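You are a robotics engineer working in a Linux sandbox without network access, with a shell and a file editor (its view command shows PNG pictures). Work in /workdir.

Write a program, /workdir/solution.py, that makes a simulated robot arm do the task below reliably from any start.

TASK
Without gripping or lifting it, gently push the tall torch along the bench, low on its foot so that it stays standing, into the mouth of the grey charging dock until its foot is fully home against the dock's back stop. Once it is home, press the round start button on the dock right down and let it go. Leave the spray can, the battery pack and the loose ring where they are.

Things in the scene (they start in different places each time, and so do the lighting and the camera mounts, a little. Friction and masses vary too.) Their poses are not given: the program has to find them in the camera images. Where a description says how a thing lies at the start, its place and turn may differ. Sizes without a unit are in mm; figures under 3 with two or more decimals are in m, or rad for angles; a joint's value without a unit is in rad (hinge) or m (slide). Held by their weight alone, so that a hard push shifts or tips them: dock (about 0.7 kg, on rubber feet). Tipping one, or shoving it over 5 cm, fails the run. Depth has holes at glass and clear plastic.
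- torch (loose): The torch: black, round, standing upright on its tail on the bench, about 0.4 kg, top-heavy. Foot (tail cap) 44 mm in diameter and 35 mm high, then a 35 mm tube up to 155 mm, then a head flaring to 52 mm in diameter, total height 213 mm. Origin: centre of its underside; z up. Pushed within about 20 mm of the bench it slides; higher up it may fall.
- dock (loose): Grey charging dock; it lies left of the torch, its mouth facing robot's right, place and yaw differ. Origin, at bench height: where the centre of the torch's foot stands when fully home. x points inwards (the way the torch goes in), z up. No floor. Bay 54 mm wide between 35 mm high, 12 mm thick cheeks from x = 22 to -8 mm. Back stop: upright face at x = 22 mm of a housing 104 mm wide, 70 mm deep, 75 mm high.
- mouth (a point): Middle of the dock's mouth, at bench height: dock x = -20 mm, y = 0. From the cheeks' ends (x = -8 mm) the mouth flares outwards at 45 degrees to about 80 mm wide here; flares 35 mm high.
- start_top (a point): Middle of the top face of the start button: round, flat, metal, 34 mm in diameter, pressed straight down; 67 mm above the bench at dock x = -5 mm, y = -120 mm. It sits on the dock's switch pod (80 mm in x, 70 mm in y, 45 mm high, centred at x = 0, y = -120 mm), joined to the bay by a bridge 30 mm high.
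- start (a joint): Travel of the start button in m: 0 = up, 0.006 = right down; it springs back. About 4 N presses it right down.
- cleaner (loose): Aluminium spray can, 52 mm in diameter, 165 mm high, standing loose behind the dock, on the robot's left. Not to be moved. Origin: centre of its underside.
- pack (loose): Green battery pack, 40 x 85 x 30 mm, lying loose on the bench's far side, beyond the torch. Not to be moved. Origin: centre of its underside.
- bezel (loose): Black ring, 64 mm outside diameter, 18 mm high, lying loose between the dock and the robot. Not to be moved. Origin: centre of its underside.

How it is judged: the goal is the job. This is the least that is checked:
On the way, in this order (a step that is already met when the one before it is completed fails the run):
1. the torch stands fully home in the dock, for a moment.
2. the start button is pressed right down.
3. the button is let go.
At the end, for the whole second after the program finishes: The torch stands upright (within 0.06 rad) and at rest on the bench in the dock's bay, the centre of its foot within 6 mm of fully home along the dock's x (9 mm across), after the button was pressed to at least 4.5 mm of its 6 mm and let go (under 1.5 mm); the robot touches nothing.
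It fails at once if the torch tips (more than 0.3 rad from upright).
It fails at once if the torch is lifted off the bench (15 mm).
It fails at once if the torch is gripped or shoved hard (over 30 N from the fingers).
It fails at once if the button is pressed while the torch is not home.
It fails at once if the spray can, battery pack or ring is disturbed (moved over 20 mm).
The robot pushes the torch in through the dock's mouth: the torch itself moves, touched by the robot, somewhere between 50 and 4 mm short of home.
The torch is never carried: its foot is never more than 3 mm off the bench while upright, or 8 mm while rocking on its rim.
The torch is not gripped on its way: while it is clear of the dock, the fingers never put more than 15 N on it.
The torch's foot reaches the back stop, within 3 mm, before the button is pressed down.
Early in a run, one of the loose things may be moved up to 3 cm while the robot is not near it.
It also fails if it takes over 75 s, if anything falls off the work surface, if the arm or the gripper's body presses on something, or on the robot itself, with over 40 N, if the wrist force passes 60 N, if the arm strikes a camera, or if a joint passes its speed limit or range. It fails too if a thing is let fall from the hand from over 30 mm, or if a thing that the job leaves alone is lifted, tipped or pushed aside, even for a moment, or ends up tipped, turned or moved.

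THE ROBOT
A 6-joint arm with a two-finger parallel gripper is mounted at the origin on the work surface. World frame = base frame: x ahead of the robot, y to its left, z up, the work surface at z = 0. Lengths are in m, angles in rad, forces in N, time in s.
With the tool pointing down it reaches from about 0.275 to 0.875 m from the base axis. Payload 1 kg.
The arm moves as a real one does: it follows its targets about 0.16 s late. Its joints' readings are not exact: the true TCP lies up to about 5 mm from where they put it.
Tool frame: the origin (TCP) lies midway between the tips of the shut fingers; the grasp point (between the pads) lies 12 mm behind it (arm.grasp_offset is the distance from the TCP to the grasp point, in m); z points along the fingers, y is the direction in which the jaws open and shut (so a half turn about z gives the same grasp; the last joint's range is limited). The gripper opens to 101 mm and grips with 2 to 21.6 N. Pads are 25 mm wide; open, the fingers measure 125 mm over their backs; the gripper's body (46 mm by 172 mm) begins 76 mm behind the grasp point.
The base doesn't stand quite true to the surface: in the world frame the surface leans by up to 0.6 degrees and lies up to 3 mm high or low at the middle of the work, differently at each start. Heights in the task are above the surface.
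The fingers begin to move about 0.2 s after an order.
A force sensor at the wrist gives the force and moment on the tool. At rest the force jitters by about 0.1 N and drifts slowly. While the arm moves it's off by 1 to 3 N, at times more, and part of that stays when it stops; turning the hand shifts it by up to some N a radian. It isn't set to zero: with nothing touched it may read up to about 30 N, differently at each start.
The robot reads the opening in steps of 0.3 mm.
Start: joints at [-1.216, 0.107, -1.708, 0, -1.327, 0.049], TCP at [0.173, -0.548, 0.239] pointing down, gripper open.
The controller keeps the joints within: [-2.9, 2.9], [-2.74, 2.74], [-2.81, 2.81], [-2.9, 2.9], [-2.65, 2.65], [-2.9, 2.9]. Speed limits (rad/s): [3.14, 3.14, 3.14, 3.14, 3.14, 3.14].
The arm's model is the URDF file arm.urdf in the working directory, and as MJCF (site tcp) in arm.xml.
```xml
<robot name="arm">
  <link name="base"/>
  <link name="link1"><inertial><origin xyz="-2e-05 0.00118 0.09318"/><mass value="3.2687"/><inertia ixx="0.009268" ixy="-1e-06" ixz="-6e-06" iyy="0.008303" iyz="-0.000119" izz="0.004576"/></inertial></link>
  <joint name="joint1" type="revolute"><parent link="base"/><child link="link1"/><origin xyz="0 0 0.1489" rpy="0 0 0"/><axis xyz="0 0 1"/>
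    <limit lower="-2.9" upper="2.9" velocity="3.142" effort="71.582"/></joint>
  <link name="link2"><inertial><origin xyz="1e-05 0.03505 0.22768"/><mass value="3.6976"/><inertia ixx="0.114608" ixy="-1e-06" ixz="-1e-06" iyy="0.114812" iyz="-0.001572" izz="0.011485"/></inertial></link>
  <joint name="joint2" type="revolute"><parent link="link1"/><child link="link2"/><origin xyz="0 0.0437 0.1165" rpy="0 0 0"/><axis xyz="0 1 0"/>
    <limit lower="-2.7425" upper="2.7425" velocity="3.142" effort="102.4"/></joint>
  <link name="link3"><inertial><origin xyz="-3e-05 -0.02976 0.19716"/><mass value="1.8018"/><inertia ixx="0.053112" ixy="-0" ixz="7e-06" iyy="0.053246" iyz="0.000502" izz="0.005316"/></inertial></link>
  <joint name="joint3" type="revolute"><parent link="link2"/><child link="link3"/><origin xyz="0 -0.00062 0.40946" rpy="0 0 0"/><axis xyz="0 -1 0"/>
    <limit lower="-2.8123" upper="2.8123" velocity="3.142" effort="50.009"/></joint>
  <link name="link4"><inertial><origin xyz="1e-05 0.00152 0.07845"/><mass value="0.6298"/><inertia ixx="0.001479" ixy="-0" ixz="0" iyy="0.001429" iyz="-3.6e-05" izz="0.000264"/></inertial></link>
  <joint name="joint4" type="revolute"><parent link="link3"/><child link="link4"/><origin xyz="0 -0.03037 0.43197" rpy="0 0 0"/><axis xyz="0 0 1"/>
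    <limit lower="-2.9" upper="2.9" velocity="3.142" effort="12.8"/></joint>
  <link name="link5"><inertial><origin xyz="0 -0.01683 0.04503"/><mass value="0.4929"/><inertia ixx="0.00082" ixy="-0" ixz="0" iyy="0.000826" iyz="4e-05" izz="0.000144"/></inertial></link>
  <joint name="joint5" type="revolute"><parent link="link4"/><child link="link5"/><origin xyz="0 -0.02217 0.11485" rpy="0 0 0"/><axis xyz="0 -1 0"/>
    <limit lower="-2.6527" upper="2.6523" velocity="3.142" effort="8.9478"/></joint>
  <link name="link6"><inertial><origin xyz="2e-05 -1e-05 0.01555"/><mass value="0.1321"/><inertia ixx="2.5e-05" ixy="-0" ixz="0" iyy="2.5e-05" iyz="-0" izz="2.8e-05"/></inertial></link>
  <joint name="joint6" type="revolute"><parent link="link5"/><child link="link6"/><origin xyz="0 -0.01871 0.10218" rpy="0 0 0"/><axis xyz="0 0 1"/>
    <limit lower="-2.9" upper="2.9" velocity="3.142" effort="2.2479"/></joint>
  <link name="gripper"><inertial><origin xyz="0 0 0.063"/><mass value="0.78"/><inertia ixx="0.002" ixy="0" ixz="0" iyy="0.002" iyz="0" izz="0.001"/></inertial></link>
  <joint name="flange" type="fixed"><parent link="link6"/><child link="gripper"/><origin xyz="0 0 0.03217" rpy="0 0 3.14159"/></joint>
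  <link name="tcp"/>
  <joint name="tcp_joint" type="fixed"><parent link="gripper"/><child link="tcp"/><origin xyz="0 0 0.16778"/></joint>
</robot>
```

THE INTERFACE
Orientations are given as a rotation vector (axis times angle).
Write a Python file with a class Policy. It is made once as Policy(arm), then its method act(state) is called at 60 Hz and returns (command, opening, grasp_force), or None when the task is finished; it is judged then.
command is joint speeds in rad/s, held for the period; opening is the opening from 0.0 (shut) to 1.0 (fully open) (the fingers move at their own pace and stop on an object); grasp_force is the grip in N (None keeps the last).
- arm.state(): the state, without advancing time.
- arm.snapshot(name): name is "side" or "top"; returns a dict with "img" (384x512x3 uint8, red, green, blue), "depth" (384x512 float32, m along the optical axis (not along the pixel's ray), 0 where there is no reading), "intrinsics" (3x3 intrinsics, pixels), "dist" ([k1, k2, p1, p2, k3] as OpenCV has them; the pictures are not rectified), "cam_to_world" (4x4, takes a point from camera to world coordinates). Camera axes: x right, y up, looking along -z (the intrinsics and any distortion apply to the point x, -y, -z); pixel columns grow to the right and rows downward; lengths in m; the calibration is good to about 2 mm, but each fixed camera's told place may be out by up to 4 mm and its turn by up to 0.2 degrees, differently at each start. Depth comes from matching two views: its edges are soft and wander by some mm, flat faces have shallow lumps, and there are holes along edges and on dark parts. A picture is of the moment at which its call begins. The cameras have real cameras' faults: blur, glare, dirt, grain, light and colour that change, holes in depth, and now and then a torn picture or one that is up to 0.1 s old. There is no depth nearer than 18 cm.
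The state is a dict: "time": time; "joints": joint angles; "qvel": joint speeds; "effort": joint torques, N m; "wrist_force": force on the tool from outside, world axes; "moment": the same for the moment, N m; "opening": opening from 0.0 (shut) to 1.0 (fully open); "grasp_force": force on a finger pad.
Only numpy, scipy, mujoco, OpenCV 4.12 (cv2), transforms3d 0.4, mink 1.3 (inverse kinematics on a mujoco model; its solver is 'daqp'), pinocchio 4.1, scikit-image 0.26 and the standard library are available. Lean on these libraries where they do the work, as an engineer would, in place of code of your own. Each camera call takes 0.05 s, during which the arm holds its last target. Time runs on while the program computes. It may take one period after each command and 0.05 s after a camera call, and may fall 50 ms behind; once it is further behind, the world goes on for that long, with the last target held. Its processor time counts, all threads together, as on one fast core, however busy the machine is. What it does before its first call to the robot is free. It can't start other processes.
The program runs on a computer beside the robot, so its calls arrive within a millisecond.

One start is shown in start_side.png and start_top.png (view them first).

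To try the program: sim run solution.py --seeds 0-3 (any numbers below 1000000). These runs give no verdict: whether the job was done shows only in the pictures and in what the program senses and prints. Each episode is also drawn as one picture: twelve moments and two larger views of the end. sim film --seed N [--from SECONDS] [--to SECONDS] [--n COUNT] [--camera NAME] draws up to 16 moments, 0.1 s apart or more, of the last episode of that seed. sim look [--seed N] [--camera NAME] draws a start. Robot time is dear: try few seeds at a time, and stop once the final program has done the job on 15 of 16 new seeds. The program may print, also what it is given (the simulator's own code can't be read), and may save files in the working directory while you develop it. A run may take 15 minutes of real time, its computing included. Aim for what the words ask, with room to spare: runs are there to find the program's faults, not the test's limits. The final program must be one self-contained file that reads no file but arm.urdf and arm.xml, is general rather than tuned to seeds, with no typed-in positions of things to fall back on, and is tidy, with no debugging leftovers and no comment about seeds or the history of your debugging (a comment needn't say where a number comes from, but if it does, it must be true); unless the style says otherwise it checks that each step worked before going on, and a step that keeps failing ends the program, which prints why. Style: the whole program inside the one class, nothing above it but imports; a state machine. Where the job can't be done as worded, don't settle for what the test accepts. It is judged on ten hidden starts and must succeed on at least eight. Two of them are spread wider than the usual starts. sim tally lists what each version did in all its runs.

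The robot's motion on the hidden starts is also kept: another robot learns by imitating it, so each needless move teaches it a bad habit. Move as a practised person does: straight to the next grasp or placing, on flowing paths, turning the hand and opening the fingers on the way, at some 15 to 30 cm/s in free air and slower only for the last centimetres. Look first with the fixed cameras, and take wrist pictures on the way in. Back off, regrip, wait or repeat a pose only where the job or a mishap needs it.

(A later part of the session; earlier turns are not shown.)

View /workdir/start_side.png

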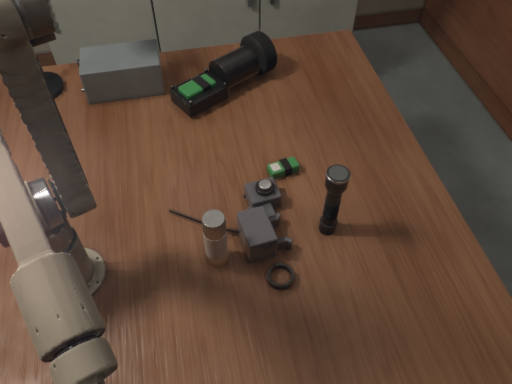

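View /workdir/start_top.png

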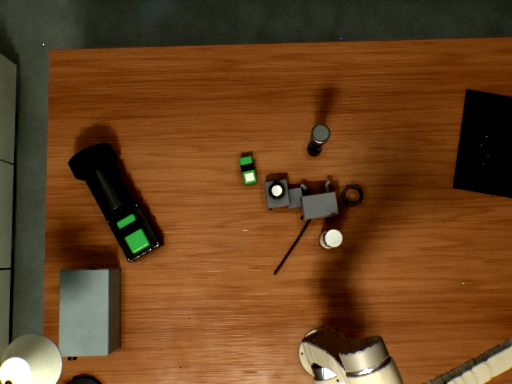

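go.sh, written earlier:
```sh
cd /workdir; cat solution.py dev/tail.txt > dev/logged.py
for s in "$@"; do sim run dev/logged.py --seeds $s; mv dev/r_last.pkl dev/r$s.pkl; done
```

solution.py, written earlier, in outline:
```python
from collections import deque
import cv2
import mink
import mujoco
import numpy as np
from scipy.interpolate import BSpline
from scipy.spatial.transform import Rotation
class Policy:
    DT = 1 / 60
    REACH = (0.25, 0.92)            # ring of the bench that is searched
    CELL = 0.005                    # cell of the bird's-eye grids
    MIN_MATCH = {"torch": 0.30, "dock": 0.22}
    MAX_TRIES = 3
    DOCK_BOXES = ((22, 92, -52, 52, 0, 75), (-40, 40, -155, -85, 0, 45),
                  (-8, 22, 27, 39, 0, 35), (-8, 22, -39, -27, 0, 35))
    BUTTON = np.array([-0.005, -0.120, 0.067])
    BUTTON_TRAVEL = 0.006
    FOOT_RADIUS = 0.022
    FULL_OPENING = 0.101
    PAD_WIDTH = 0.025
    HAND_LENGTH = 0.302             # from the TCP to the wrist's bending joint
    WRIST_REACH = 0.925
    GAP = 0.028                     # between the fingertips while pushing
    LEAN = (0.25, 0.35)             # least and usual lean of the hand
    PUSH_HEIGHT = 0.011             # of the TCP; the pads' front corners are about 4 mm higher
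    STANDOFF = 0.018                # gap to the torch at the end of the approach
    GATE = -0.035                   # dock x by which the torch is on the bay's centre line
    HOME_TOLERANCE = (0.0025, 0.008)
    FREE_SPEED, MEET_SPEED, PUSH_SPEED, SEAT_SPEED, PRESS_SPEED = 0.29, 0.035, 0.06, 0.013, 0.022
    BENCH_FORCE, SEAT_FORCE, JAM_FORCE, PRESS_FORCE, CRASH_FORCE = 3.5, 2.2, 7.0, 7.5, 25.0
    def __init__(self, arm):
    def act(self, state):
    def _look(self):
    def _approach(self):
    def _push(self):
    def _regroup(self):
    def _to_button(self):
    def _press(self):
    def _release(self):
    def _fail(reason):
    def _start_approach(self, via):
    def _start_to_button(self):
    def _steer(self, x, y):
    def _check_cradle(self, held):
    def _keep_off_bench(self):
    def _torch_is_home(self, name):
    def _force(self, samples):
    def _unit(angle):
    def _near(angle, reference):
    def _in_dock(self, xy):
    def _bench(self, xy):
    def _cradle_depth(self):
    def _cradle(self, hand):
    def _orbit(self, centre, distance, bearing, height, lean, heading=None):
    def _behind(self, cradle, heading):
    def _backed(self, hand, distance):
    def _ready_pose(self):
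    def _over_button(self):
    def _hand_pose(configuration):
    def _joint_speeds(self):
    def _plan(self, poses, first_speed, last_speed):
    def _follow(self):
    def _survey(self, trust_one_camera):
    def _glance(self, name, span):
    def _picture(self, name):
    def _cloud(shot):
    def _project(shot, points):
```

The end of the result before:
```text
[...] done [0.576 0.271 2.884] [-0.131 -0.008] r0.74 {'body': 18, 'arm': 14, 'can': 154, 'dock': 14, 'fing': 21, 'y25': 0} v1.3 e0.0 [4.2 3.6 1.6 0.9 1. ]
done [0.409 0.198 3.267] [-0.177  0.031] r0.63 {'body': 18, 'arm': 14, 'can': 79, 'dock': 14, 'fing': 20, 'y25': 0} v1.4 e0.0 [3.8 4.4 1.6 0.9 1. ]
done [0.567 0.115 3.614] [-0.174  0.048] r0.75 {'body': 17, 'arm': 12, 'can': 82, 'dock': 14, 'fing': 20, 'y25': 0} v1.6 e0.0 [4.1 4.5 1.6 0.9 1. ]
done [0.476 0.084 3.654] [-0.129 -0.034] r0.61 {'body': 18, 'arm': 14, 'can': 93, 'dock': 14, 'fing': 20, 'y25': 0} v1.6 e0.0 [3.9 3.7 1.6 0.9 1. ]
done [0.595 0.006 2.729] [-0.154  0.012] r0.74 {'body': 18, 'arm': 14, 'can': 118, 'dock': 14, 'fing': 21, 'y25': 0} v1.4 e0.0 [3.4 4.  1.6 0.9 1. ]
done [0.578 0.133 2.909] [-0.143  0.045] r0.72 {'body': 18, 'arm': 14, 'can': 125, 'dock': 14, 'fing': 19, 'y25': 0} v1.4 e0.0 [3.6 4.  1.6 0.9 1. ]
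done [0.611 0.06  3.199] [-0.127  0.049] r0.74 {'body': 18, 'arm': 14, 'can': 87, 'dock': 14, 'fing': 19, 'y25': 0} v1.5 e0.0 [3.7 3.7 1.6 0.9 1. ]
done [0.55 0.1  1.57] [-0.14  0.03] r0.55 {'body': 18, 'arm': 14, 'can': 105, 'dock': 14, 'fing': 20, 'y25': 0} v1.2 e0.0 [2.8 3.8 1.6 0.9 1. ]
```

```bash
cd /workdir; bash dev/go.sh 0 1
```

```text
seed 0: ran (17.78 s, 0.05 s of it while the program computed)
  peaks (forces smoothed over 0.04 s; joint_speed as a share of its limit): {'wrist_N': 3.42, 'joint_speed': 0.16}
  printed:
    0.00 look->approach torch [0.562 0.06 ] dock [0.458 0.14  2.799] lean 0.35 tries 1
      2.00 approach top 0.60 d[0. 0. 0.] | 0.31 d[-0.3 -0.  -4.8] rel [-125.7   39.9] bias [0. 0.]
      2.87 approach top 0.53 d[0. 0. 0.] | 0.31 d[0.6 0.  4.8] rel [-124.9   40.8] bias [0. 0.]
    3.52 approach->push 
      4.62 push side 0.50 d[-4.9 -6.6  0. ] | 0.41 d[-0.3  0.3  0. ] rel [-121.2   38.5] bias [0. 0.]
      5.07 push side 0.44 d[0.  0.7 0. ] | 0.41 d[0. 0. 0.] rel [-101.   25.] bias [4.9 6.6]
      5.52 push side 0.44 d[0. 0. 0.] | 0.40 d[-0.3  0.   0. ] rel [-81.   11.9] bias [4.9 6.3]
      5.97 push side 0.40 d[2.8 0.  0. ] | 0.37 d[0.  0.  7.2] rel [-62.1   0.1] bias [4.9 6.3]
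      6.45 push side 0.34 d[8.3 5.2 0. ] | 0.29 d[ 0.2  0.3 -9.6] rel [-39.9 -11.8] bias [4.9 6.3]
    8.07 push->to_button bias [5.3 5.1] lift 0.0 rise -0.4
      8.48 to_button side 0.37 d[12.   9.3  0. ] | 0.28 d[-4.1  7.8 16.8] rel [-14.7  -6.7] bias [5.3 5.1]
    8.48 to_button->regroup 
      9.10 regroup side 0.40 d[0. 0. 0.] | 0.30 d[0. 0. 0.] rel [-14.7  -6.7] bias [5.3 5.1]
    9.10 regroup->approach 
    9.82 approach->push 
    11.87 push->to_button bias [8.8 3.9] lift 0.0 rise 0.5
      12.28 to_button side 0.38 d[8.7 3.3 0. ] | 0.28 d[-0.1  1.   4.8] rel [-7.6 -5. ] bias [8.8 3.9]
    12.28 to_button->regroup 
      12.90 regroup side 0.40 d[0. 0. 0.] | 0.29 d[-0.1 -0.3  4.8] rel [-7.6 -5.3] bias [8.8 3.9]
    12.90 regroup->approach 
    13.62 approach->push 
    15.45 push->to_button bias [12.3  2.7] lift 0.0 rise 0.1
      15.87 to_button side 0.39 d[8.7 2.7 0. ] | 0.28 d[ 0.1  0.3 -4.8] rel [-7.4 -5. ] bias [12.3  2.7]
    15.87 to_button->regroup 
    Stopped: the torch did not go home in the dock.
    16.48 regroup->failed 
seed 0 drawn, picture: /workdir/pics/film_14_0.png
1 run
seed 1: ran (14.07 s)
  peaks (forces smoothed over 0.04 s; joint_speed as a share of its limit): {'wrist_N': 14.54, 'joint_speed': 0.42}
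  printed:
    0.00 look->approach torch [0.622 0.216] dock [ 0.485  0.163 -2.827] lean 0.35 tries 1
      2.55 approach top 0.67 d[0. 0. 0.] | 0.42 d[0. 0. 0.] rel [-146.4   -7.3] bias [0. 0.]
      3.40 approach top 0.58 d[ 0.  -0.3  0. ] | 0.41 d[0. 0. 0.] rel [-146.3   -7. ] bias [0. 0.]
    4.25 approach->push 
      5.35 push side 0.50 d[ 2.1 -0.3  0. ] | 0.41 d[0. 0. 0.] rel [-133.7   -3.9] bias [0. 0.]
      5.80 push side 0.47 d[0. 0. 0.] | 0.40 d[0. 0. 0.] rel [-110.9   -2.6] bias [-2.1  0.3]
      6.25 push side 0.45 d[0.  0.3 0. ] | 0.39 d[0. 0. 0.] rel [-87.1  -1.7] bias [-2.1  0.3]
      6.70 push side 0.41 d[-0.7  0.3  0. ] | 0.38 d[0. 0. 0.] rel [-62.5  -0.8] bias [-2.1  0.3]
      7.15 push side 0.30 d[-2.4 -1.7  0. ] | 0.38 d[0. 0. 0.] rel [-36.3   1.3] bias [-2.1  0. ]
    8.68 push->to_button bias [-1.4  0. ] lift 0.0 rise 2.3
      9.10 to_button side 0.28 d[-1. -3.  0.] | 0.35 d[0. 0. 0.] rel [0. 0.] bias [-1.4  0. ]
      9.35 to_button top 0.27 d[3.  6.3 0. ] | 0.25 d[ -1.2   0.1 -12. ] rel [-1.1  0.5] bias [-1.4  0. ]
      9.60 to_button side 0.28 d[-0.3 -3.3  0. ] | 0.37 d[ 1.3 -0.4  7.2] rel [ 1.1 -0.7] bias [-1.4  0. ]
      9.85 to_button side 0.32 d[-1.3 -4.   0. ] | 0.36 d[0. 0. 0.] rel [2.5 3.4] bias [-1.4  0. ]
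    10.53 to_button->press 
    11.73 press->release bottom -2.0 give 5.7 True
      12.72 release side 0.31 d[-1.3 -3.   0. ] | 0.36 d[0. 0. 0.] rel [2.2 2.4] bias [-1.4  0. ]
    Done: the torch is home, and the start button was pressed and let go.
    12.72 release->done 
seed 1 drawn, picture: /workdir/pics/film_15_1.png
1 run
```

```bash
cd /workdir; cat > dev/ov.py <<'E'
import sys,pickle,numpy as np,cv2
sys.path.insert(0,'.')
from solution import Policy
from scipy.spatial.transform import Rotation
p=Policy(None);ims=[]
for a in sys.argv[1:]:
    s,*rng=a.split(':');L,S,_=pickle.load(open(f'dev/r{s}.pkl','rb'))
    for sh in (S[int(rng[0]):int(rng[1])] if rng else S[2:]):
        uv=[]
        for m,p0,q,sc in sh['fits']:
            r=Rotation.from_euler('z',q[2]).as_matrix();o=np.r_[q[:2],0];uv.append(p._project(sh,getattr(p,m)((sh['pose'][:3,3]-o)@r)[:,:3]@r.T+o))
        u=np.vstack(uv);c=((u.min(0)+u.max(0))/2-62).astype(int).clip(0,[388,260])
        im=cv2.resize((255*(sh['img'][c[1]:c[1]+124,c[0]:c[0]+124,::-1]/255)**.75).astype(np.uint8),None,fx=4,fy=4,interpolation=cv2.INTER_CUBIC)
        for q in (u-c+.5)*4-.5: cv2.circle(im,tuple(np.rint(q).astype(int).tolist()),1,(0,255,0),-1)
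        cv2.putText(im,'%s %.2f'%(s,sh['t']),(5,20),0,.7,(255,255,255),2);ims.append(im)
while len(ims)%4: ims.append(ims[0]*0)
cv2.imwrite('dev/a.png',np.vstack([np.hstack(ims[i:i+4]) for i in range(0,len(ims),4)]))
E
python dev/ov.py 0:4:12 1:6:14
cat > dev/lg.py <<'E'
import sys,pickle,numpy as np
np.set_printoptions(precision=1,suppress=True,linewidth=200)
L,S,T=pickle.load(open(f'dev/r{sys.argv[1]}.pkl','rb'));d=T['dock'];c,s=np.cos(d[2]),np.sin(d[2]);R=np.array([[c,s,0],[-s,c,0],[0,0,1]])
for r in L[(L[:,0]>float(sys.argv[2]))&(L[:,0]<float(sys.argv[3]))][::int(sys.argv[4])]:
    print('%.2f %d'%(r[0],r[1]),R@(r[2:5]-[d[0],d[1],0])*1e3,R@(r[7:10]-[d[0],d[1],0])*1e3,'%.0f'%np.degrees(r[10]),R@(r[12:15]-L[0,12:15]),'%.1f'%(r[15]*101))
E
python dev/lg.py 0 3.2 8.3 6; python dev/lg.py 1 7.6 12.3 4
```

View /workdir/dev/a.png

```text
3.22 1 [-189.2   83.4   21.8] [-200.1  101.7   44.9] 136 [0.2 0.8 0.5] 28.0
3.32 1 [-184.    75.8   16. ] [-199.1   89.4   36. ] 138 [-1.1  1.1 -0.5] 28.0
3.42 1 [-178.2   71.6   12.5] [-196.2   79.    30. ] 140 [1.3 0.2 0.3] 28.0
3.52 1 [-173.9   69.6   10.9] [-192.6   72.1   26.4] 141 [ 0.  -0.8 -0.7] 28.0
3.62 2 [-171.    67.8   10.9] [-188.    68.6   23.8] 142 [ 0.5  0.1 -1. ] 28.0
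3.72 2 [-168.    66.    10.9] [-183.7   67.2   22. ] 142 [ 0.7  0.3 -0.4] 28.0
3.82 2 [-165.    64.2   10.9] [-181.1   65.2   22.4] 142 [-0.2 -0.1 -0.1] 28.0
3.92 2 [-162.1   62.3   11. ] [-178.2   63.1   22.5] 142 [ 0.2 -0.1 -0.5] 28.0
4.02 2 [-159.1   60.4   11. ] [-174.8   61.2   22.3] 142 [ 0.9 -0.4  0.2] 28.0
4.12 2 [-156.1   58.5   11. ] [-171.7   59.1   22.2] 142 [-0.   0.4  0. ] 28.0
4.22 2 [-153.2   56.7   11. ] [-168.7   57.1   22.1] 142 [0.  0.3 0.3] 28.0
4.32 2 [-150.2   54.8   11.1] [-165.7   55.1   22.1] 142 [ 0.3 -0.  -0.2] 28.0
4.42 2 [-147.1   52.9   11.1] [-162.7   53.1   22. ] 142 [ 1.   0.  -0.1] 28.0
4.52 2 [-143.2   50.5   11.1] [-160.7   51.6   22.1] 143 [-0.7  0.7 -0.4] 28.0
4.62 2 [-138.3   47.5   11.2] [-157.2   49.5   22.2] 143 [-0.5  0.9 -0.3] 28.0
4.77 2 [-133.3   44.4   11.2] [-150.6   45.2   22.1] 143 [0.  1.  0.1] 28.0
4.87 2 [-128.2   41.4   11.2] [-147.5   43.2   22.2] 142 [-1.1  1.  -0. ] 28.0
4.97 2 [-123.2   38.2   11.3] [-141.9   40.    22.1] 142 [-0.4  0.4  0.3] 28.0
5.07 2 [-118.2   34.8   11.3] [-137.1   37.1   22.2] 141 [-0.8  1.  -0.8] 28.0
5.22 2 [-113.3   31.4   11.4] [-130.2   32.3   22.1] 141 [-0.5  0.6  0.3] 28.0
5.32 2 [-108.3   27.9   11.4] [-127.4   30.3   22.3] 141 [-1.1  0.9 -0.7] 28.0
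5.42 2 [-103.3   24.3   11.4] [-121.9   26.4   22.2] 141 [ 0.2  0.1 -0.6] 28.0
5.52 2 [-98.4  20.4  11.5] [-117.1   22.9   22.2] 142 [-0.   1.4  1. ] 28.0
5.67 2 [-93.5  16.4  11.5] [-110.5   17.3   22.2] 144 [-0.6 -0.1  0.9] 28.0
5.77 2 [-88.4  12.5  11.6] [-107.6   15.2   22.2] 146 [-1.5  1.4  0.6] 28.0
5.87 2 [-83.    9.1  11.6] [-102.    10.6   22.2] 148 [-0.8  1.2  0.8] 28.0
5.97 2 [-77.4   6.3  11.7] [-97.    7.   22.1] 151 [-1.5  0.4  1.9] 28.0
6.12 2 [-71.6   4.   11.7] [-89.3   2.1  22.1] 154 [ 0.4 -0.1  0.6] 28.0
6.22 2 [-65.7   2.4  11.8] [-85.8   1.   22. ] 156 [-1.2  2.2  0.9] 28.0
6.32 2 [-60.2   1.5  11.8] [-79.3  -1.6  21.9] 158 [0.4 1.1 1.3] 28.0
6.42 2 [-55.4   1.   11.8] [-73.6  -2.7  21.9] 160 [0.5 0.6 0.1] 28.0
6.57 2 [-51.1   1.   11.8] [-66.2  -3.8  22. ] 161 [0.6 1.1 0.3] 28.0
6.67 2 [-47.5   1.   11.8] [-63.9  -3.9  21.9] 161 [-1.1  0.4  0.3] 28.0
6.77 2 [-44.7   1.   11.9] [-60.2  -4.1  21.9] 161 [-0.3  0.3 -0.1] 28.0
6.87 2 [-42.8   1.   11.9] [-56.7  -4.   21.8] 161 [-0.3  0.2  0.9] 28.0
6.97 2 [-41.4   1.   11.9] [-56.3  -3.9  22.1] 161 [-1.9  0.8 -0.1] 28.0
7.07 2 [-40.1   1.   11.9] [-55.   -3.4  22.1] 161 [-2.6  1.5 -0.1] 28.0
7.17 2 [-38.8   1.   11.9] [-52.2  -3.3  22. ] 161 [-2.1  1.1  1. ] 28.0
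7.27 2 [-37.5   1.   11.9] [-50.4  -3.4  22. ] 161 [-2.1  1.6  0.2] 28.0
7.37 2 [-36.2   1.   11.9] [-49.   -3.6  22. ] 161 [-2.6  1.8  0.5] 28.0
7.47 2 [-34.9   0.9  11.9] [-47.2  -3.8  21.9] 161 [-2.1  1.9  0.6] 28.0
7.57 2 [-33.6   0.9  11.9] [-45.9  -4.   21.9] 161 [-2.5  1.8  0.6] 28.0
7.67 2 [-32.3   0.9  11.9] [-44.5  -4.1  21.9] 161 [-2.1  2.   0.6] 28.0
7.77 2 [-31.    0.9  11.9] [-43.   -4.2  21.9] 161 [-2.1  1.9  1.1] 28.0
7.87 2 [-29.7   0.8  11.9] [-41.7  -4.2  21.9] 161 [-2.3  2.   1.4] 28.0
7.97 2 [-28.4   0.8  11.9] [-40.3  -4.3  21.8] 161 [-2.   2.2  1.4] 28.0
8.07 2 [-39.   -4.3  21.8] [-39.   -4.3  21.8] 161 [-1.7  2.   1.5] 28.0
8.17 4 [-43.9  -3.4  22. ] [-38.   -4.3  22.2] 161 [ 0.1  2.8 -1.7] 28.0
8.27 4 [-54.   -3.1  25. ] [-42.9  -8.1  27.2] 161 [ 1.3 -0.  -0.4] 28.0
7.62 2 [-37.3  -0.9  11.6] [-43.7  -0.4  12. ] 198 [-1.3 -0.7 -0.7] 28.0
7.68 2 [-35.8  -0.9  11.6] [-40.9  -0.3  12. ] 198 [-1.3  0.1  0.1] 28.0
7.75 2 [-34.6  -0.9  11.6] [-38.7  -0.2  11.9] 198 [-1.2 -0.2  0.6] 28.0
7.82 2 [-33.7  -0.9  11.6] [-37.3  -0.1  12. ] 198 [-1.4 -0.9  0.7] 28.0
7.88 2 [-32.9  -0.9  11.6] [-35.9  -0.   12. ] 198 [-1.7 -0.8 -0.2] 28.0
7.95 2 [-32.   -0.9  11.6] [-34.7   0.   12. ] 198 [-2.  -0.6  0.3] 28.0
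8.02 2 [-31.1  -0.9  11.6] [-33.9   0.1  12. ] 198 [-1.8 -0.9  0.5] 28.0
8.08 2 [-30.3  -0.9  11.6] [-33.    0.1  12. ] 198 [-1.7 -0.7  0.3] 28.0
8.15 2 [-29.4  -0.9  11.6] [-32.    0.1  12. ] 198 [-1.9 -0.4  0.4] 28.0
8.22 2 [-28.5  -0.9  11.7] [-31.1   0.   12. ] 198 [-2.  -0.9 -0.1] 28.0
8.28 2 [-27.7  -0.9  11.7] [-30.3  -0.   12. ] 198 [-1.5 -0.9  0.4] 28.0
8.35 2 [-26.8  -0.9  11.7] [-29.3  -0.1  12. ] 198 [-1.6 -0.6  0.3] 28.0
8.42 2 [-25.9  -0.8  11.7] [-28.5  -0.1  12. ] 198 [-1.8 -0.6  0.6] 28.0
8.48 2 [-25.1  -0.8  11.7] [-27.7  -0.2  12. ] 198 [-1.9 -0.7  0.3] 28.0
8.55 2 [-24.2  -0.8  11.7] [-27.6  -0.2  12.1] 198 [-2.4 -0.8  0.2] 28.0
8.62 2 [-23.3  -0.8  11.7] [-27.5  -0.2  12.1] 198 [-3.2 -0.7 -0.2] 28.0
8.68 2 [-27.4  -0.2  12.2] [-27.4  -0.2  12.2] 198 [-4.  -0.6 -0.5] 28.0
8.75 4 [-29.9  -0.3  13. ] [-27.3  -0.2  12.3] 198 [-4.6 -0.5 -0.9] 28.0
8.82 4 [-34.8  -0.7  15. ] [-27.3  -0.3  12.3] 198 [-3.9 -0.4 -1. ] 28.0
8.88 4 [-41.4  -2.   19. ] [-27.5  -0.3  12.5] 198 [-2.2 -0.3 -1.9] 28.0
8.95 4 [-48.8  -4.7  25.7] [-27.9  -0.3  13.2] 198 [ 0.2 -0.7 -1.4] 28.0
9.02 4 [-55.2  -9.   34.9] [-32.9  -0.6  15.8] 199 [ 0.7  0.3 -2. ] 28.0
9.08 4 [-60.1 -15.   46. ] [-41.8  -2.4  21.7] 201 [-0.8  0.5 -1.2] 28.0
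9.20 4 [-63.  -22.7  58.3] [-54.  -10.1  36.9] 205 [-1.7 -1.1  1.3] 19.1
9.27 4 [-63.7 -30.9  69.6] [-58.1 -14.   44.2] 208 [-1.4 -1.1 -0.5] 10.1
9.33 4 [-62.7 -39.2  79.3] [-59. -18.  52.] 211 [ 0.2  0.8 -0.6] 2.7
9.45 4 [-60.5 -47.5  87.3] [-62.  -33.4  71.7] 220 [ 0.7 -3.4  0.5] 0.6
9.52 4 [-57.3 -55.8  94. ] [-64.4 -38.5  79.5] 223 [-1.7 -1.2  0.4] 0.6
9.58 4 [-53.4 -64.1  99.7] [-60.3 -43.2  84.4] 228 [-0.4 -1.2  1.3] 0.6
9.70 4 [-48.9 -72.3 104.3] [-54.6 -58.2  95.9] 236 [ 0.3 -1.2  1.3] 0.6
9.77 4 [-43.8 -80.4 108.1] [-54.9 -63.  101. ] 240 [-2.1 -0.9  1.3] 0.6
9.83 4 [-38.3 -88.4 110.8] [-49.5 -68.4 103.7] 245 [-0.5  0.4  0.5] 0.6
9.95 4 [-32.3 -96.2 112.4] [-40.8 -81.8 110.1] 253 [ 1.  -1.4 -0.3] 0.6
10.02 4 [ -25.8 -103.7  112.5] [-39.2 -86.9 112.7] 257 [-1.8 -1.5 -0.2] 0.6
10.08 4 [ -19.3 -110.2  110.5] [-33.3 -92.6 113.6] 262 [-1.4 -0.  -0.1] 0.6
10.15 4 [ -13.6 -114.9  106.5] [ -27.3 -100.   113.9] 267 [ 0.  -0.8  1.8] 0.6
10.22 4 [  -8.9 -118.1  100.7] [ -21.8 -106.   113.5] 272 [0.  0.3 2.2] 0.6
10.28 4 [  -5.8 -119.7   94.6] [ -16.3 -111.4  110.8] 276 [-0.8  0.4  1.1] 0.6
10.35 4 [  -4.1 -120.4   89.2] [ -11.  -115.1  106. ] 280 [-0.2 -0.4  0.7] 0.6
10.42 4 [  -3.4 -120.6   84.9] [  -6.8 -117.4  100.1] 282 [ 0.8 -1.  -0.3] 0.6
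10.48 4 [  -3.2 -120.7   81.8] [  -4.1 -118.7   94.6] 284 [-0.5 -0.3 -0.1] 0.6
10.55 5 [  -3.1 -120.7   80. ] [  -3.1 -119.5   90.3] 285 [ 0.7 -0.3 -0.6] 0.6
10.62 5 [  -3.1 -120.7   78.5] [  -3.3 -120.    86.5] 285 [-0.6 -0.7 -0.6] 0.6
10.68 5 [  -3.1 -120.7   77.1] [  -3.1 -120.1   83.4] 286 [ 0.7 -0.4  0.1] 0.6
10.75 5 [  -3.1 -120.7   75.6] [  -3.2 -120.1   81. ] 286 [-0.  -1.1 -0.4] 0.6
10.82 5 [  -3.1 -120.7   74.1] [  -3.4 -120.2   79.1] 286 [ 0.3 -1.4  0. ] 0.6
10.88 5 [  -3.1 -120.7   72.7] [  -3.6 -120.3   77.4] 286 [ 0.1 -0.9  0. ] 0.6
10.95 5 [  -3.1 -120.7   71.2] [  -3.5 -120.3   75.6] 286 [-0.2 -1.2  0.5] 0.6
11.02 5 [  -3.1 -120.7   69.7] [  -3.4 -120.3   73.9] 286 [ 0.2 -0.9  0.2] 0.6
11.08 5 [  -3.1 -120.7   68.3] [  -3.4 -120.3   72.3] 286 [ 0.6 -1.1  0.6] 0.6
11.15 5 [  -3.1 -120.7   66.8] [  -3.5 -120.3   70.8] 286 [-0.1 -0.8 -0.3] 0.6
11.22 5 [  -3.1 -120.7   65.3] [  -3.4 -120.3   69.3] 286 [ 0.  -1.1  0.3] 0.6
11.28 5 [  -3.1 -120.7   63.9] [  -3.4 -120.3   67.8] 286 [ 0.  -1.1  0.1] 0.6
11.35 5 [  -3.1 -120.7   62.4] [  -3.4 -120.3   66.3] 286 [-0.1 -1.3  0.9] 0.6
11.42 5 [  -3.1 -120.7   60.9] [  -3.5 -120.3   65.6] 286 [ 0.6 -0.8  1.5] 0.6
11.48 5 [  -3.1 -120.7   59.5] [  -3.4 -120.3   64.2] 286 [ 1.  -0.7  2.2] 0.6
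11.55 5 [  -3.1 -120.7   58. ] [  -3.4 -120.3   62.7] 286 [ 1.4 -0.6  3.2] 0.6
11.62 5 [  -3.1 -120.7   56.5] [  -3.4 -120.3   61.5] 286 [ 2.1 -0.8  3.4] 0.6
11.68 5 [  -3.1 -120.7   55.1] [  -3.5 -120.3   60.5] 286 [ 2.9 -0.4  6.5] 0.6
11.75 6 [  -3.1 -120.7   54.3] [  -3.5 -120.3   60.5] 286 [ 3.8 -0.2  8. ] 0.6
11.82 6 [  -3.1 -120.7   54.3] [  -3.5 -120.3   60.3] 286 [ 4.9 -0.3 11.7] 0.6
11.88 6 [  -3.1 -120.7   55.1] [  -3.5 -120.3   60.3] 286 [ 5.6 -0.3 13.5] 0.6
11.95 6 [  -3.1 -120.7   58.3] [  -3.5 -120.3   60.3] 286 [ 5.8 -0.  13.5] 0.6
12.02 6 [  -3.1 -120.7   64. ] [  -3.5 -120.3   60.3] 286 [ 5.1 -0.  12.5] 0.6
12.08 6 [  -3.1 -120.7   72.2] [  -3.5 -120.3   60.5] 286 [ 2.8 -0.4  6.5] 0.6
12.15 6 [  -3.1 -120.7   79.9] [  -3.4 -120.3   61.5] 286 [-0.3 -1.2  1.5] 0.6
12.22 6 [  -3.1 -120.7   86.3] [  -3.3 -120.2   67.5] 286 [-1.4 -1.2  0.9] 0.6
12.28 6 [  -3.1 -120.7   91.5] [  -2.2 -119.9   74.3] 286 [ 0.2 -0.8 -0.3] 0.6
```

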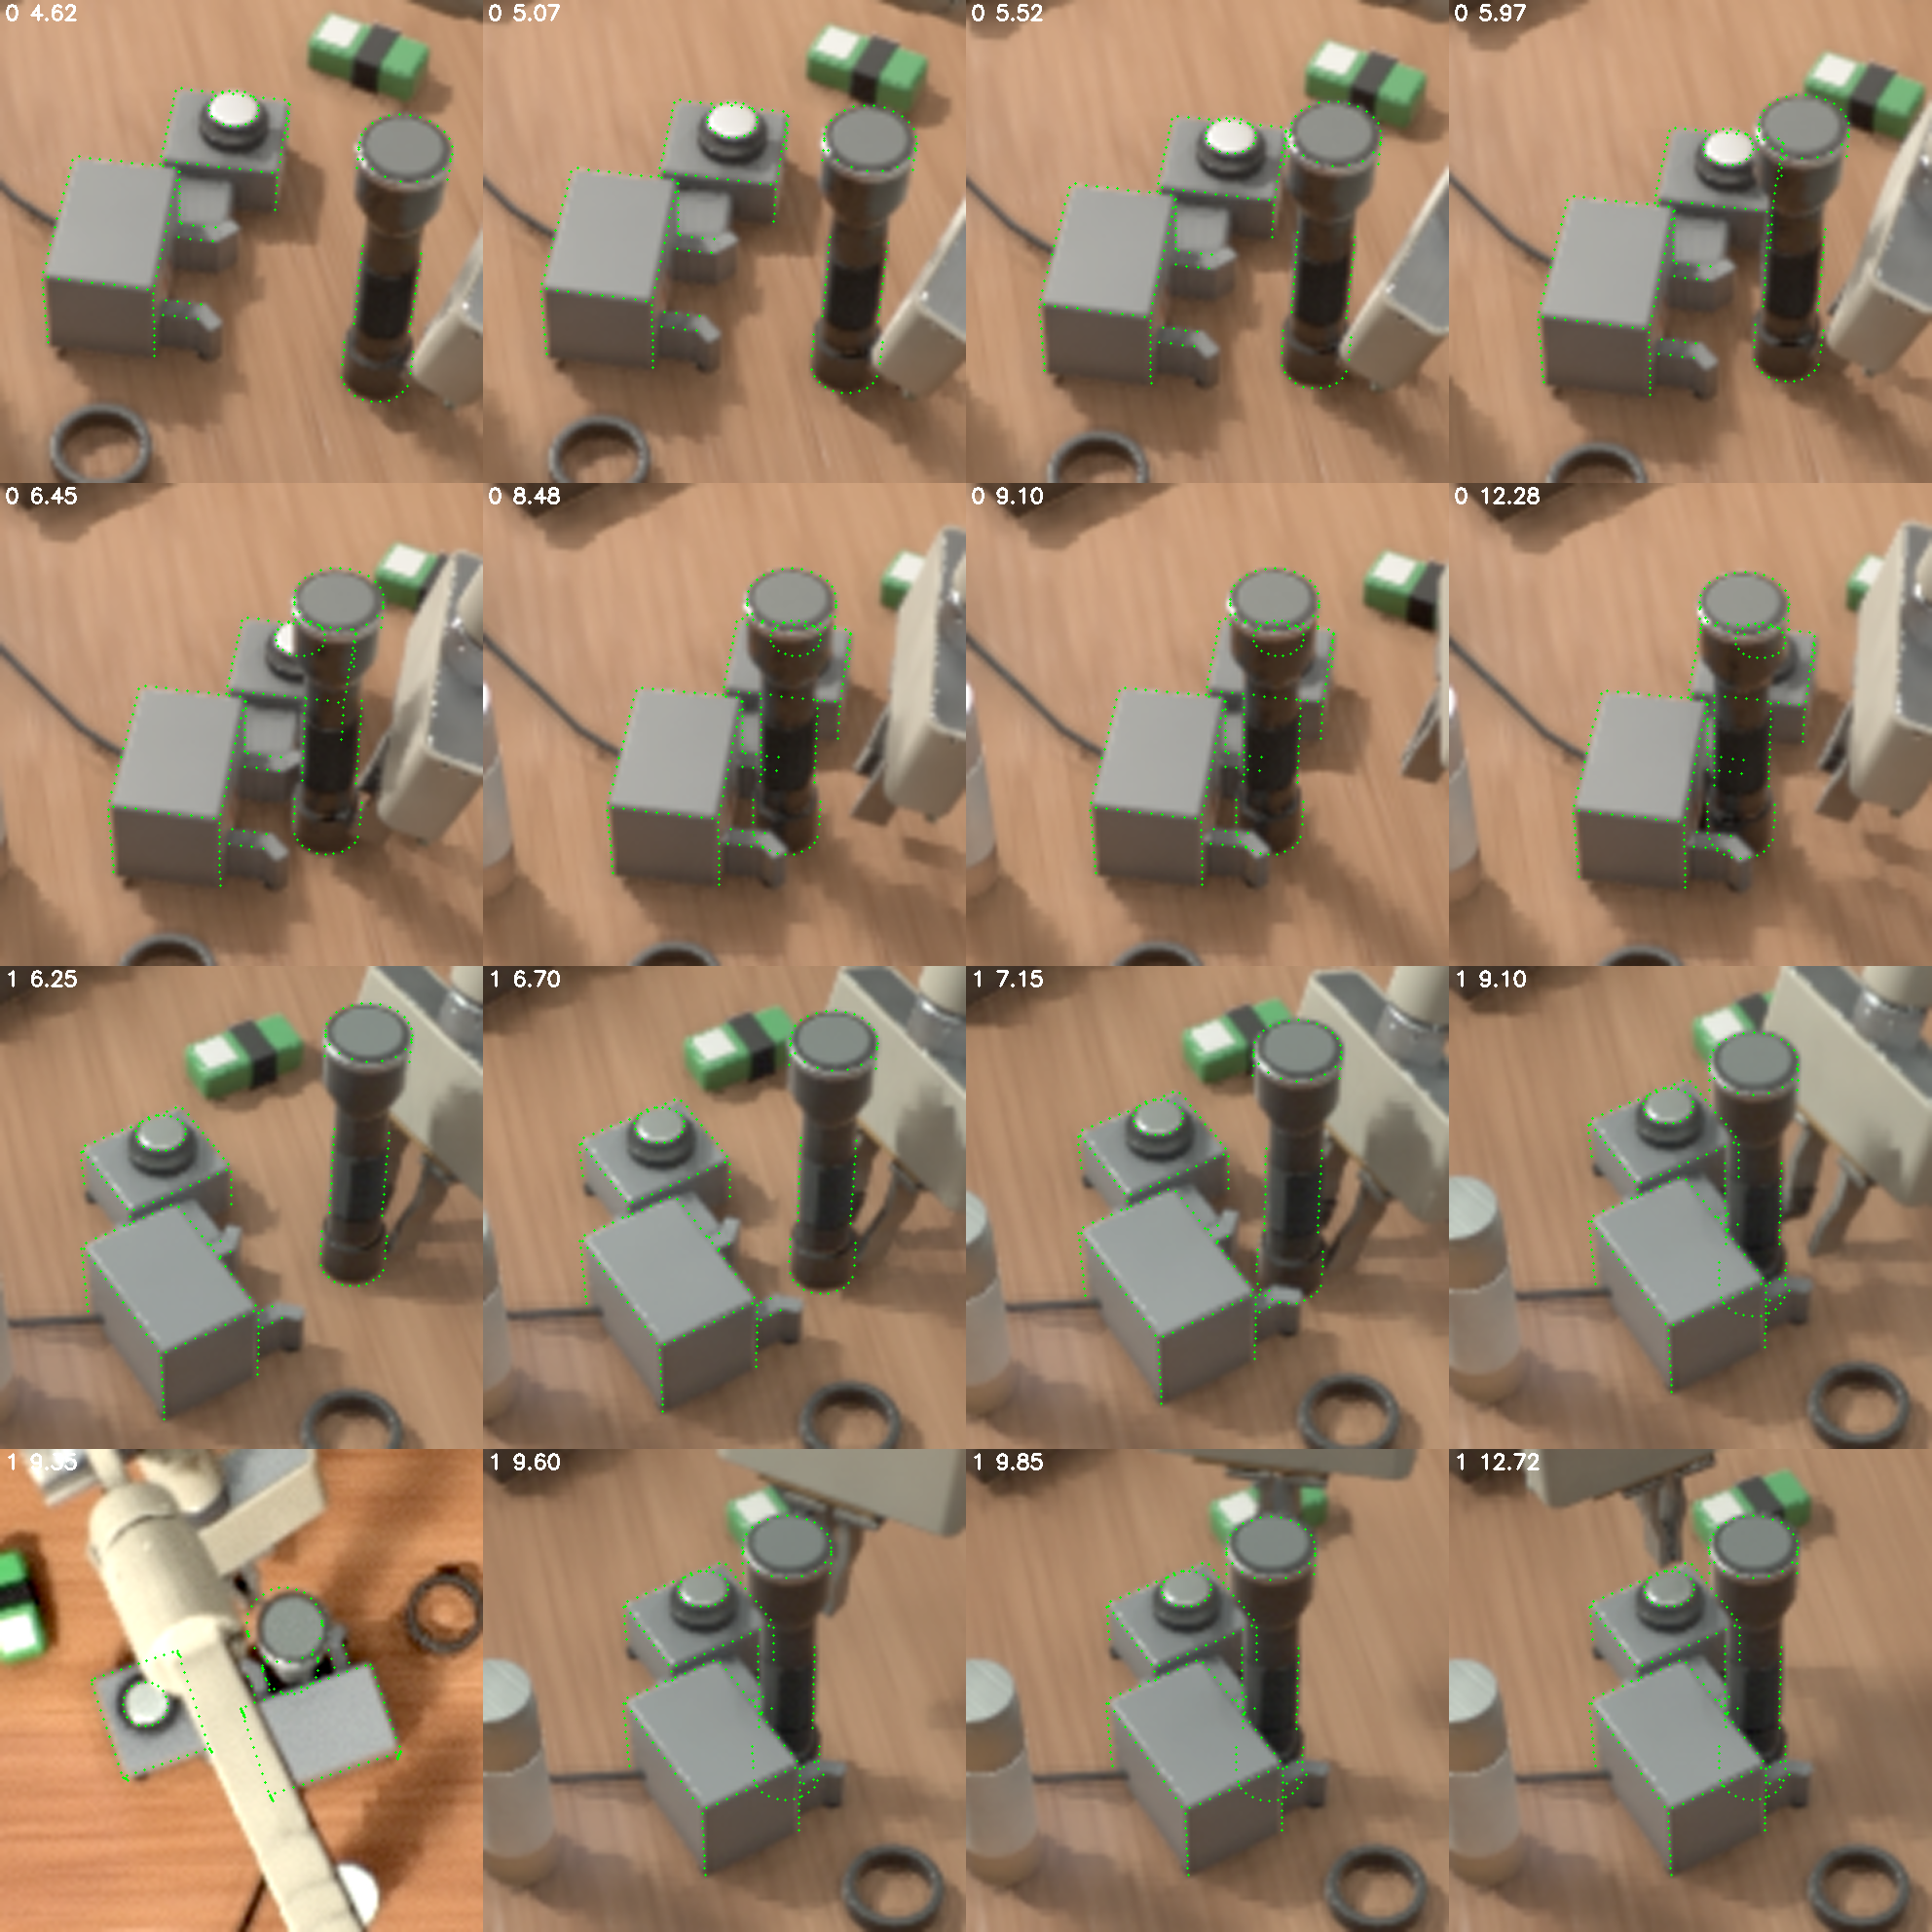

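```bash
cd /workdir; cat > dev/lag.py <<'E'
import sys,pickle,numpy as np
sys.path.insert(0,'.')
from solution import Policy
np.set_printoptions(precision=1,suppress=True,linewidth=200)
for s in range(12): print(s,(pickle.load(open(f'dev/s{s}.pkl','rb'))['st']['joints']-[-1.216, 0.107, -1.708, 0, -1.327, 0.049])*1e3)
for s in (0,1):
    L,S,T=pickle.load(open(f'dev/r{s}.pkl','rb'));p=Policy(None);p.commanded.update(L[0,16:22]);Q=[]
    for r in L: p.target=r[2:7];p._joint_speeds();Q.append(p.commanded.q.copy())
    Q=np.array(Q);t=np.arange(0,L[-1,0],1/60);idx=np.searchsorted(L[:,0],t+1e-6)-1;Q=Q[idx];M=np.array([np.interp(t,L[:,0],L[:,16+j]) for j in range(6)]).T
    best=[]
    for d in range(0,9):
      for tau in np.arange(.02,.18,.005):
        x=Q[0].copy();P=[]
        for i in range(len(t)): x=x+(Q[max(i-d,0)]-x)*(1-np.exp(-1/60/tau));P.append(x)
        E=(M-P)[60:480];best.append((np.std(E,0).sum(),d,tau,M-P))
    b=min(best,key=lambda a:a[0]);print(b[:3])
    for i in range(0,600,12): print('%.1f'%t[i],b[3][i]*1e3)
E
python dev/lag.py
```

```text
0 [ -0.    9.3 -14.    2.6   0.2  -0. ]
1 [-0.2 -0.2  0.2  2.5 -0.2  0. ]
2 [-0.  -0.2  0.2  2.6 -0.2  0. ]
3 [  0.    9.3 -14.    2.7   0.3   0. ]
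4 [ -0.1   9.3 -14.    2.6   0.2   0. ]
5 [ -0.    9.2 -14.    2.6  -0.4  -0. ]
6 [ -0.1  -0.5 -14.    2.5  -0.4   0. ]
7 [-0.   9.2  0.5  2.6 -0.2  0. ]
8 [-0.1  9.2  0.5  2.5 -0.2  0. ]
9 [ -0.1   9.3 -13.9   2.5   0.2   0. ]
10 [-0.1  9.2  0.5  2.5 -0.2  0. ]
11 [ -0.    9.4 -13.9   2.6  -0.2   0. ]
(np.float64(0.006168199006448884), 5, np.float64(0.09000000000000001))
0.0 [-0.7 -0.   0.1  1.4 -0.  -1. ]
0.2 [-0.6 -0.3  0.4  1.4 -0.  -1. ]
0.4 [-0.5 -2.8  6.3 -0.8 -0.1  0. ]
0.6 [ 0.3 -8.4 12.  -2.7 -0.3  1.3]
0.8 [  1.5 -10.5  12.8  -2.4  -0.3   1.4]
1.0 [  2.5 -11.2  12.5  -2.1  -0.2   1.3]
1.2 [  2.8 -11.5  12.6  -2.1   0.1   1.2]
1.4 [  2.9 -12.2  12.7  -2.2  -0.2   1.2]
1.6 [  2.9 -12.7  13.2  -2.4   0.    1. ]
1.8 [  2.9 -12.   11.1  -2.5   0.3   0.9]
2.0 [  2.8 -11.6  11.6  -2.9   0.5   0.7]
2.2 [  0.8 -11.6  10.9  -5.3  -0.4   0.3]
2.4 [  1.9 -10.   12.2  -3.7   0.9   0.2]
2.6 [ 2.4 -8.8 12.7 -3.7  1.  -0.2]
2.8 [ 2.5 -7.3 12.9 -3.8  1.7  0.2]
3.0 [ 2.8 -6.7 10.4 -2.4  3.2  1.6]
3.2 [ 2.5 -6.3 13.  -2.7  1.9  0.3]
3.4 [ 1.9 -6.9 13.4 -2.5  1.1  0.1]
3.6 [ 1.  -8.8 15.9 -2.7  0.1  0.2]
3.8 [-0.4 -9.6 14.5 -3.3 -0.2 -0.2]
4.0 [ -0.4 -10.1  14.4  -2.9  -0.3  -0.1]
4.2 [  0.  -10.   14.2  -2.7  -0.3   0. ]
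4.4 [ 0.2 -9.8 14.2 -2.6 -0.3  0. ]
4.6 [-0.7 -9.9 14.8 -3.9  1.3 -0.3]
4.8 [ 0.1 -9.7 14.6 -3.   0.5  0.5]
5.0 [  0.3 -10.1  13.9  -2.4  -0.7   0.2]
5.2 [ 0.5 -9.9 14.2 -1.9 -1.3  0. ]
5.4 [ 0.2 -9.9 14.4 -2.4 -0.5 -0.1]
5.6 [  0.2 -10.   14.4  -2.   -0.    0.5]
5.8 [-0.3 -9.8 15.  -3.3  0.3 -0.8]
6.0 [ 0.7 -9.7 14.7 -3.  -0.2 -0.9]
6.2 [-0.1 -9.5 14.6 -3.6  0.5 -0.5]
6.4 [ 0.8 -9.8 13.9 -2.4 -0.7 -0.1]
6.6 [ 0.6 -9.7 13.9 -2.1 -1.   0. ]
6.8 [ 0.2 -9.8 14.1 -2.4 -0.3  0.1]
7.0 [ -0.9 -10.   15.4  -5.6   3.1  -0.4]
7.2 [-1.1 -9.8 14.7 -4.4 -0.3 -0.5]
7.4 [-0.5 -9.8 14.5 -3.7 -0.6 -0.4]
7.6 [-0.1 -9.8 14.4 -3.2 -0.8 -0.2]
7.8 [ 0.1 -9.8 14.2 -2.8 -1.1 -0.1]
8.0 [ 0.2 -9.8 14.2 -2.7 -1.3 -0.1]
8.2 [ 0.9 -7.2  8.6 -0.9 -2.7 -0. ]
8.4 [  2.5 -10.4  15.   -1.   -1.6  -0.4]
8.6 [-2.2 -7.7 13.1  2.5  1.7  6.3]
8.8 [ 0.8 -7.8 12.2 -1.5 -2.5  0. ]
9.0 [-0.4 -9.1 15.3 -2.6 -0.2  0.4]
9.2 [-0.5 -8.6 14.7 -2.6 -0.2  0.2]
9.4 [-0.2 -9.8 15.8 -2.7 -0.9  0.4]
9.6 [-0.9 -9.1 15.2 -2.4  0.2  0.3]
9.8 [-0.  -8.  13.3 -2.6 -0.3  0.1]
(np.float64(0.008451325454041547), 5, np.float64(0.09000000000000001))
0.0 [-1.3 -0.   0.2  2.5 -0.1 -1.9]
0.2 [-1.  -0.1  0.2  1.7  0.  -1. ]
0.4 [-0.1 -0.5  1.9 -1.   0.2  0.1]
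0.6 [ 0.7 -0.8 -0.  -2.8  0.2  1.3]
0.8 [ 1.9 -1.9 -0.4 -2.3 -0.   1.2]
1.0 [ 2.8 -2.8 -0.5 -2.2  0.1  1.2]
1.2 [ 3.  -3.2 -0.4 -2.2  0.4  1.2]
1.4 [ 3.1 -3.2 -0.2 -2.3  0.6  1.1]
1.6 [ 3.1 -4.4  0.3 -2.5  0.3  1. ]
1.8 [ 3.1 -3.9 -2.1 -2.5  0.3  0.9]
2.0 [ 3.  -3.4 -1.7 -2.7  0.5  0.7]
2.2 [ 2.9 -2.6 -1.4 -2.9  0.7  0.5]
2.4 [ 2.8 -1.6 -1.2 -3.1  0.7  0.3]
2.6 [ 2.5 -0.5 -0.9 -3.2  1.7 -0.2]
2.8 [ 1.1 -0.1 -0.7 -4.6  2.3  0.4]
3.0 [ 2.   1.6 -0.6 -4.   1.4 -0.1]
3.2 [ 2.1  3.2  0.  -3.9  1.8 -0.7]
3.4 [ 1.9  4.8  0.3 -3.6  2.3 -1.3]
3.6 [ 2.   5.4 -2.8 -3.1  1.9  0.1]
3.8 [ 2.9  6.7 -0.7 -2.2  4.2 -0.8]
4.0 [ 3.1  7.8 -1.3 -2.1  5.  -0.4]
4.2 [ 4.5  8.1  0.4 -0.9  3.6  1. ]
4.4 [ 2.9  6.2 -0.7 -1.6  1.7  0.6]
4.6 [ 0.2  0.1  0.9 -2.6  0.8  0.1]
4.8 [-0.2 -0.5 -0.4 -2.7  0.5  0. ]
5.0 [ 0.1 -0.8  0.8 -2.4  3.5  0.3]
5.2 [ 0.4 -0.9  0.4 -2.7  1.8 -0.3]
5.4 [ 0.1 -0.9 -0.1 -3.1  1.  -0.3]
5.6 [ 0.1 -0.9  0.4 -2.8  1.2 -0. ]
5.8 [ 0.1 -1.1 -0.4 -2.7  0.6 -0. ]
6.0 [ 0.2 -0.6  0.2 -2.7  1.4  0. ]
6.2 [ 0.2 -0.9 -0.4 -2.6  0.3  0. ]
6.4 [ 0.2 -0.4 -0.3 -2.5 -0.8  0. ]
6.6 [ 0.2 -0.6 -0.5 -2.5 -0.4  0.1]
6.8 [ 0.2 -0.2  0.4 -2.5 -1.5 -0.2]
7.0 [ 0.1 -0.7 -0.1 -2.5 -0.   0.1]
7.2 [ 0.1 -0.9 -0.3 -2.5  0.1  0. ]
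7.4 [ 0.1 -0.9  0.5 -2.6  1.2  0. ]
7.6 [ 0.1 -0.8 -0.1 -2.5  0.5  0. ]
7.8 [-0.2 -0.7 -0.1 -2.5  0.1  0. ]
8.0 [-0.5 -0.4  0.2 -2.5  0.1  0. ]
8.2 [-0.3 -0.3  0.3 -2.7  0.  -0.1]
8.4 [ 0.  -0.3  0.2 -2.6 -0.  -0.1]
8.6 [ 0.1 -0.4  1.2 -2.9  2.9 -0.1]
8.8 [ 0.6 -0.7  0.8 -2.5  3.7  0.2]
9.0 [-0.3  1.1 -6.4 -2.  -7.8 -1. ]
9.2 [-1.8  3.2  0.1  0.2 -3.1  5.4]
9.4 [-0.1  2.  -0.4 -1.1 -3.4 -1.4]
9.6 [-0.4  0.6  0.6 -1.5 -5.9 -2. ]
9.8 [ 0.  -0.9  3.  -2.1 -4.8 -1.1]
```

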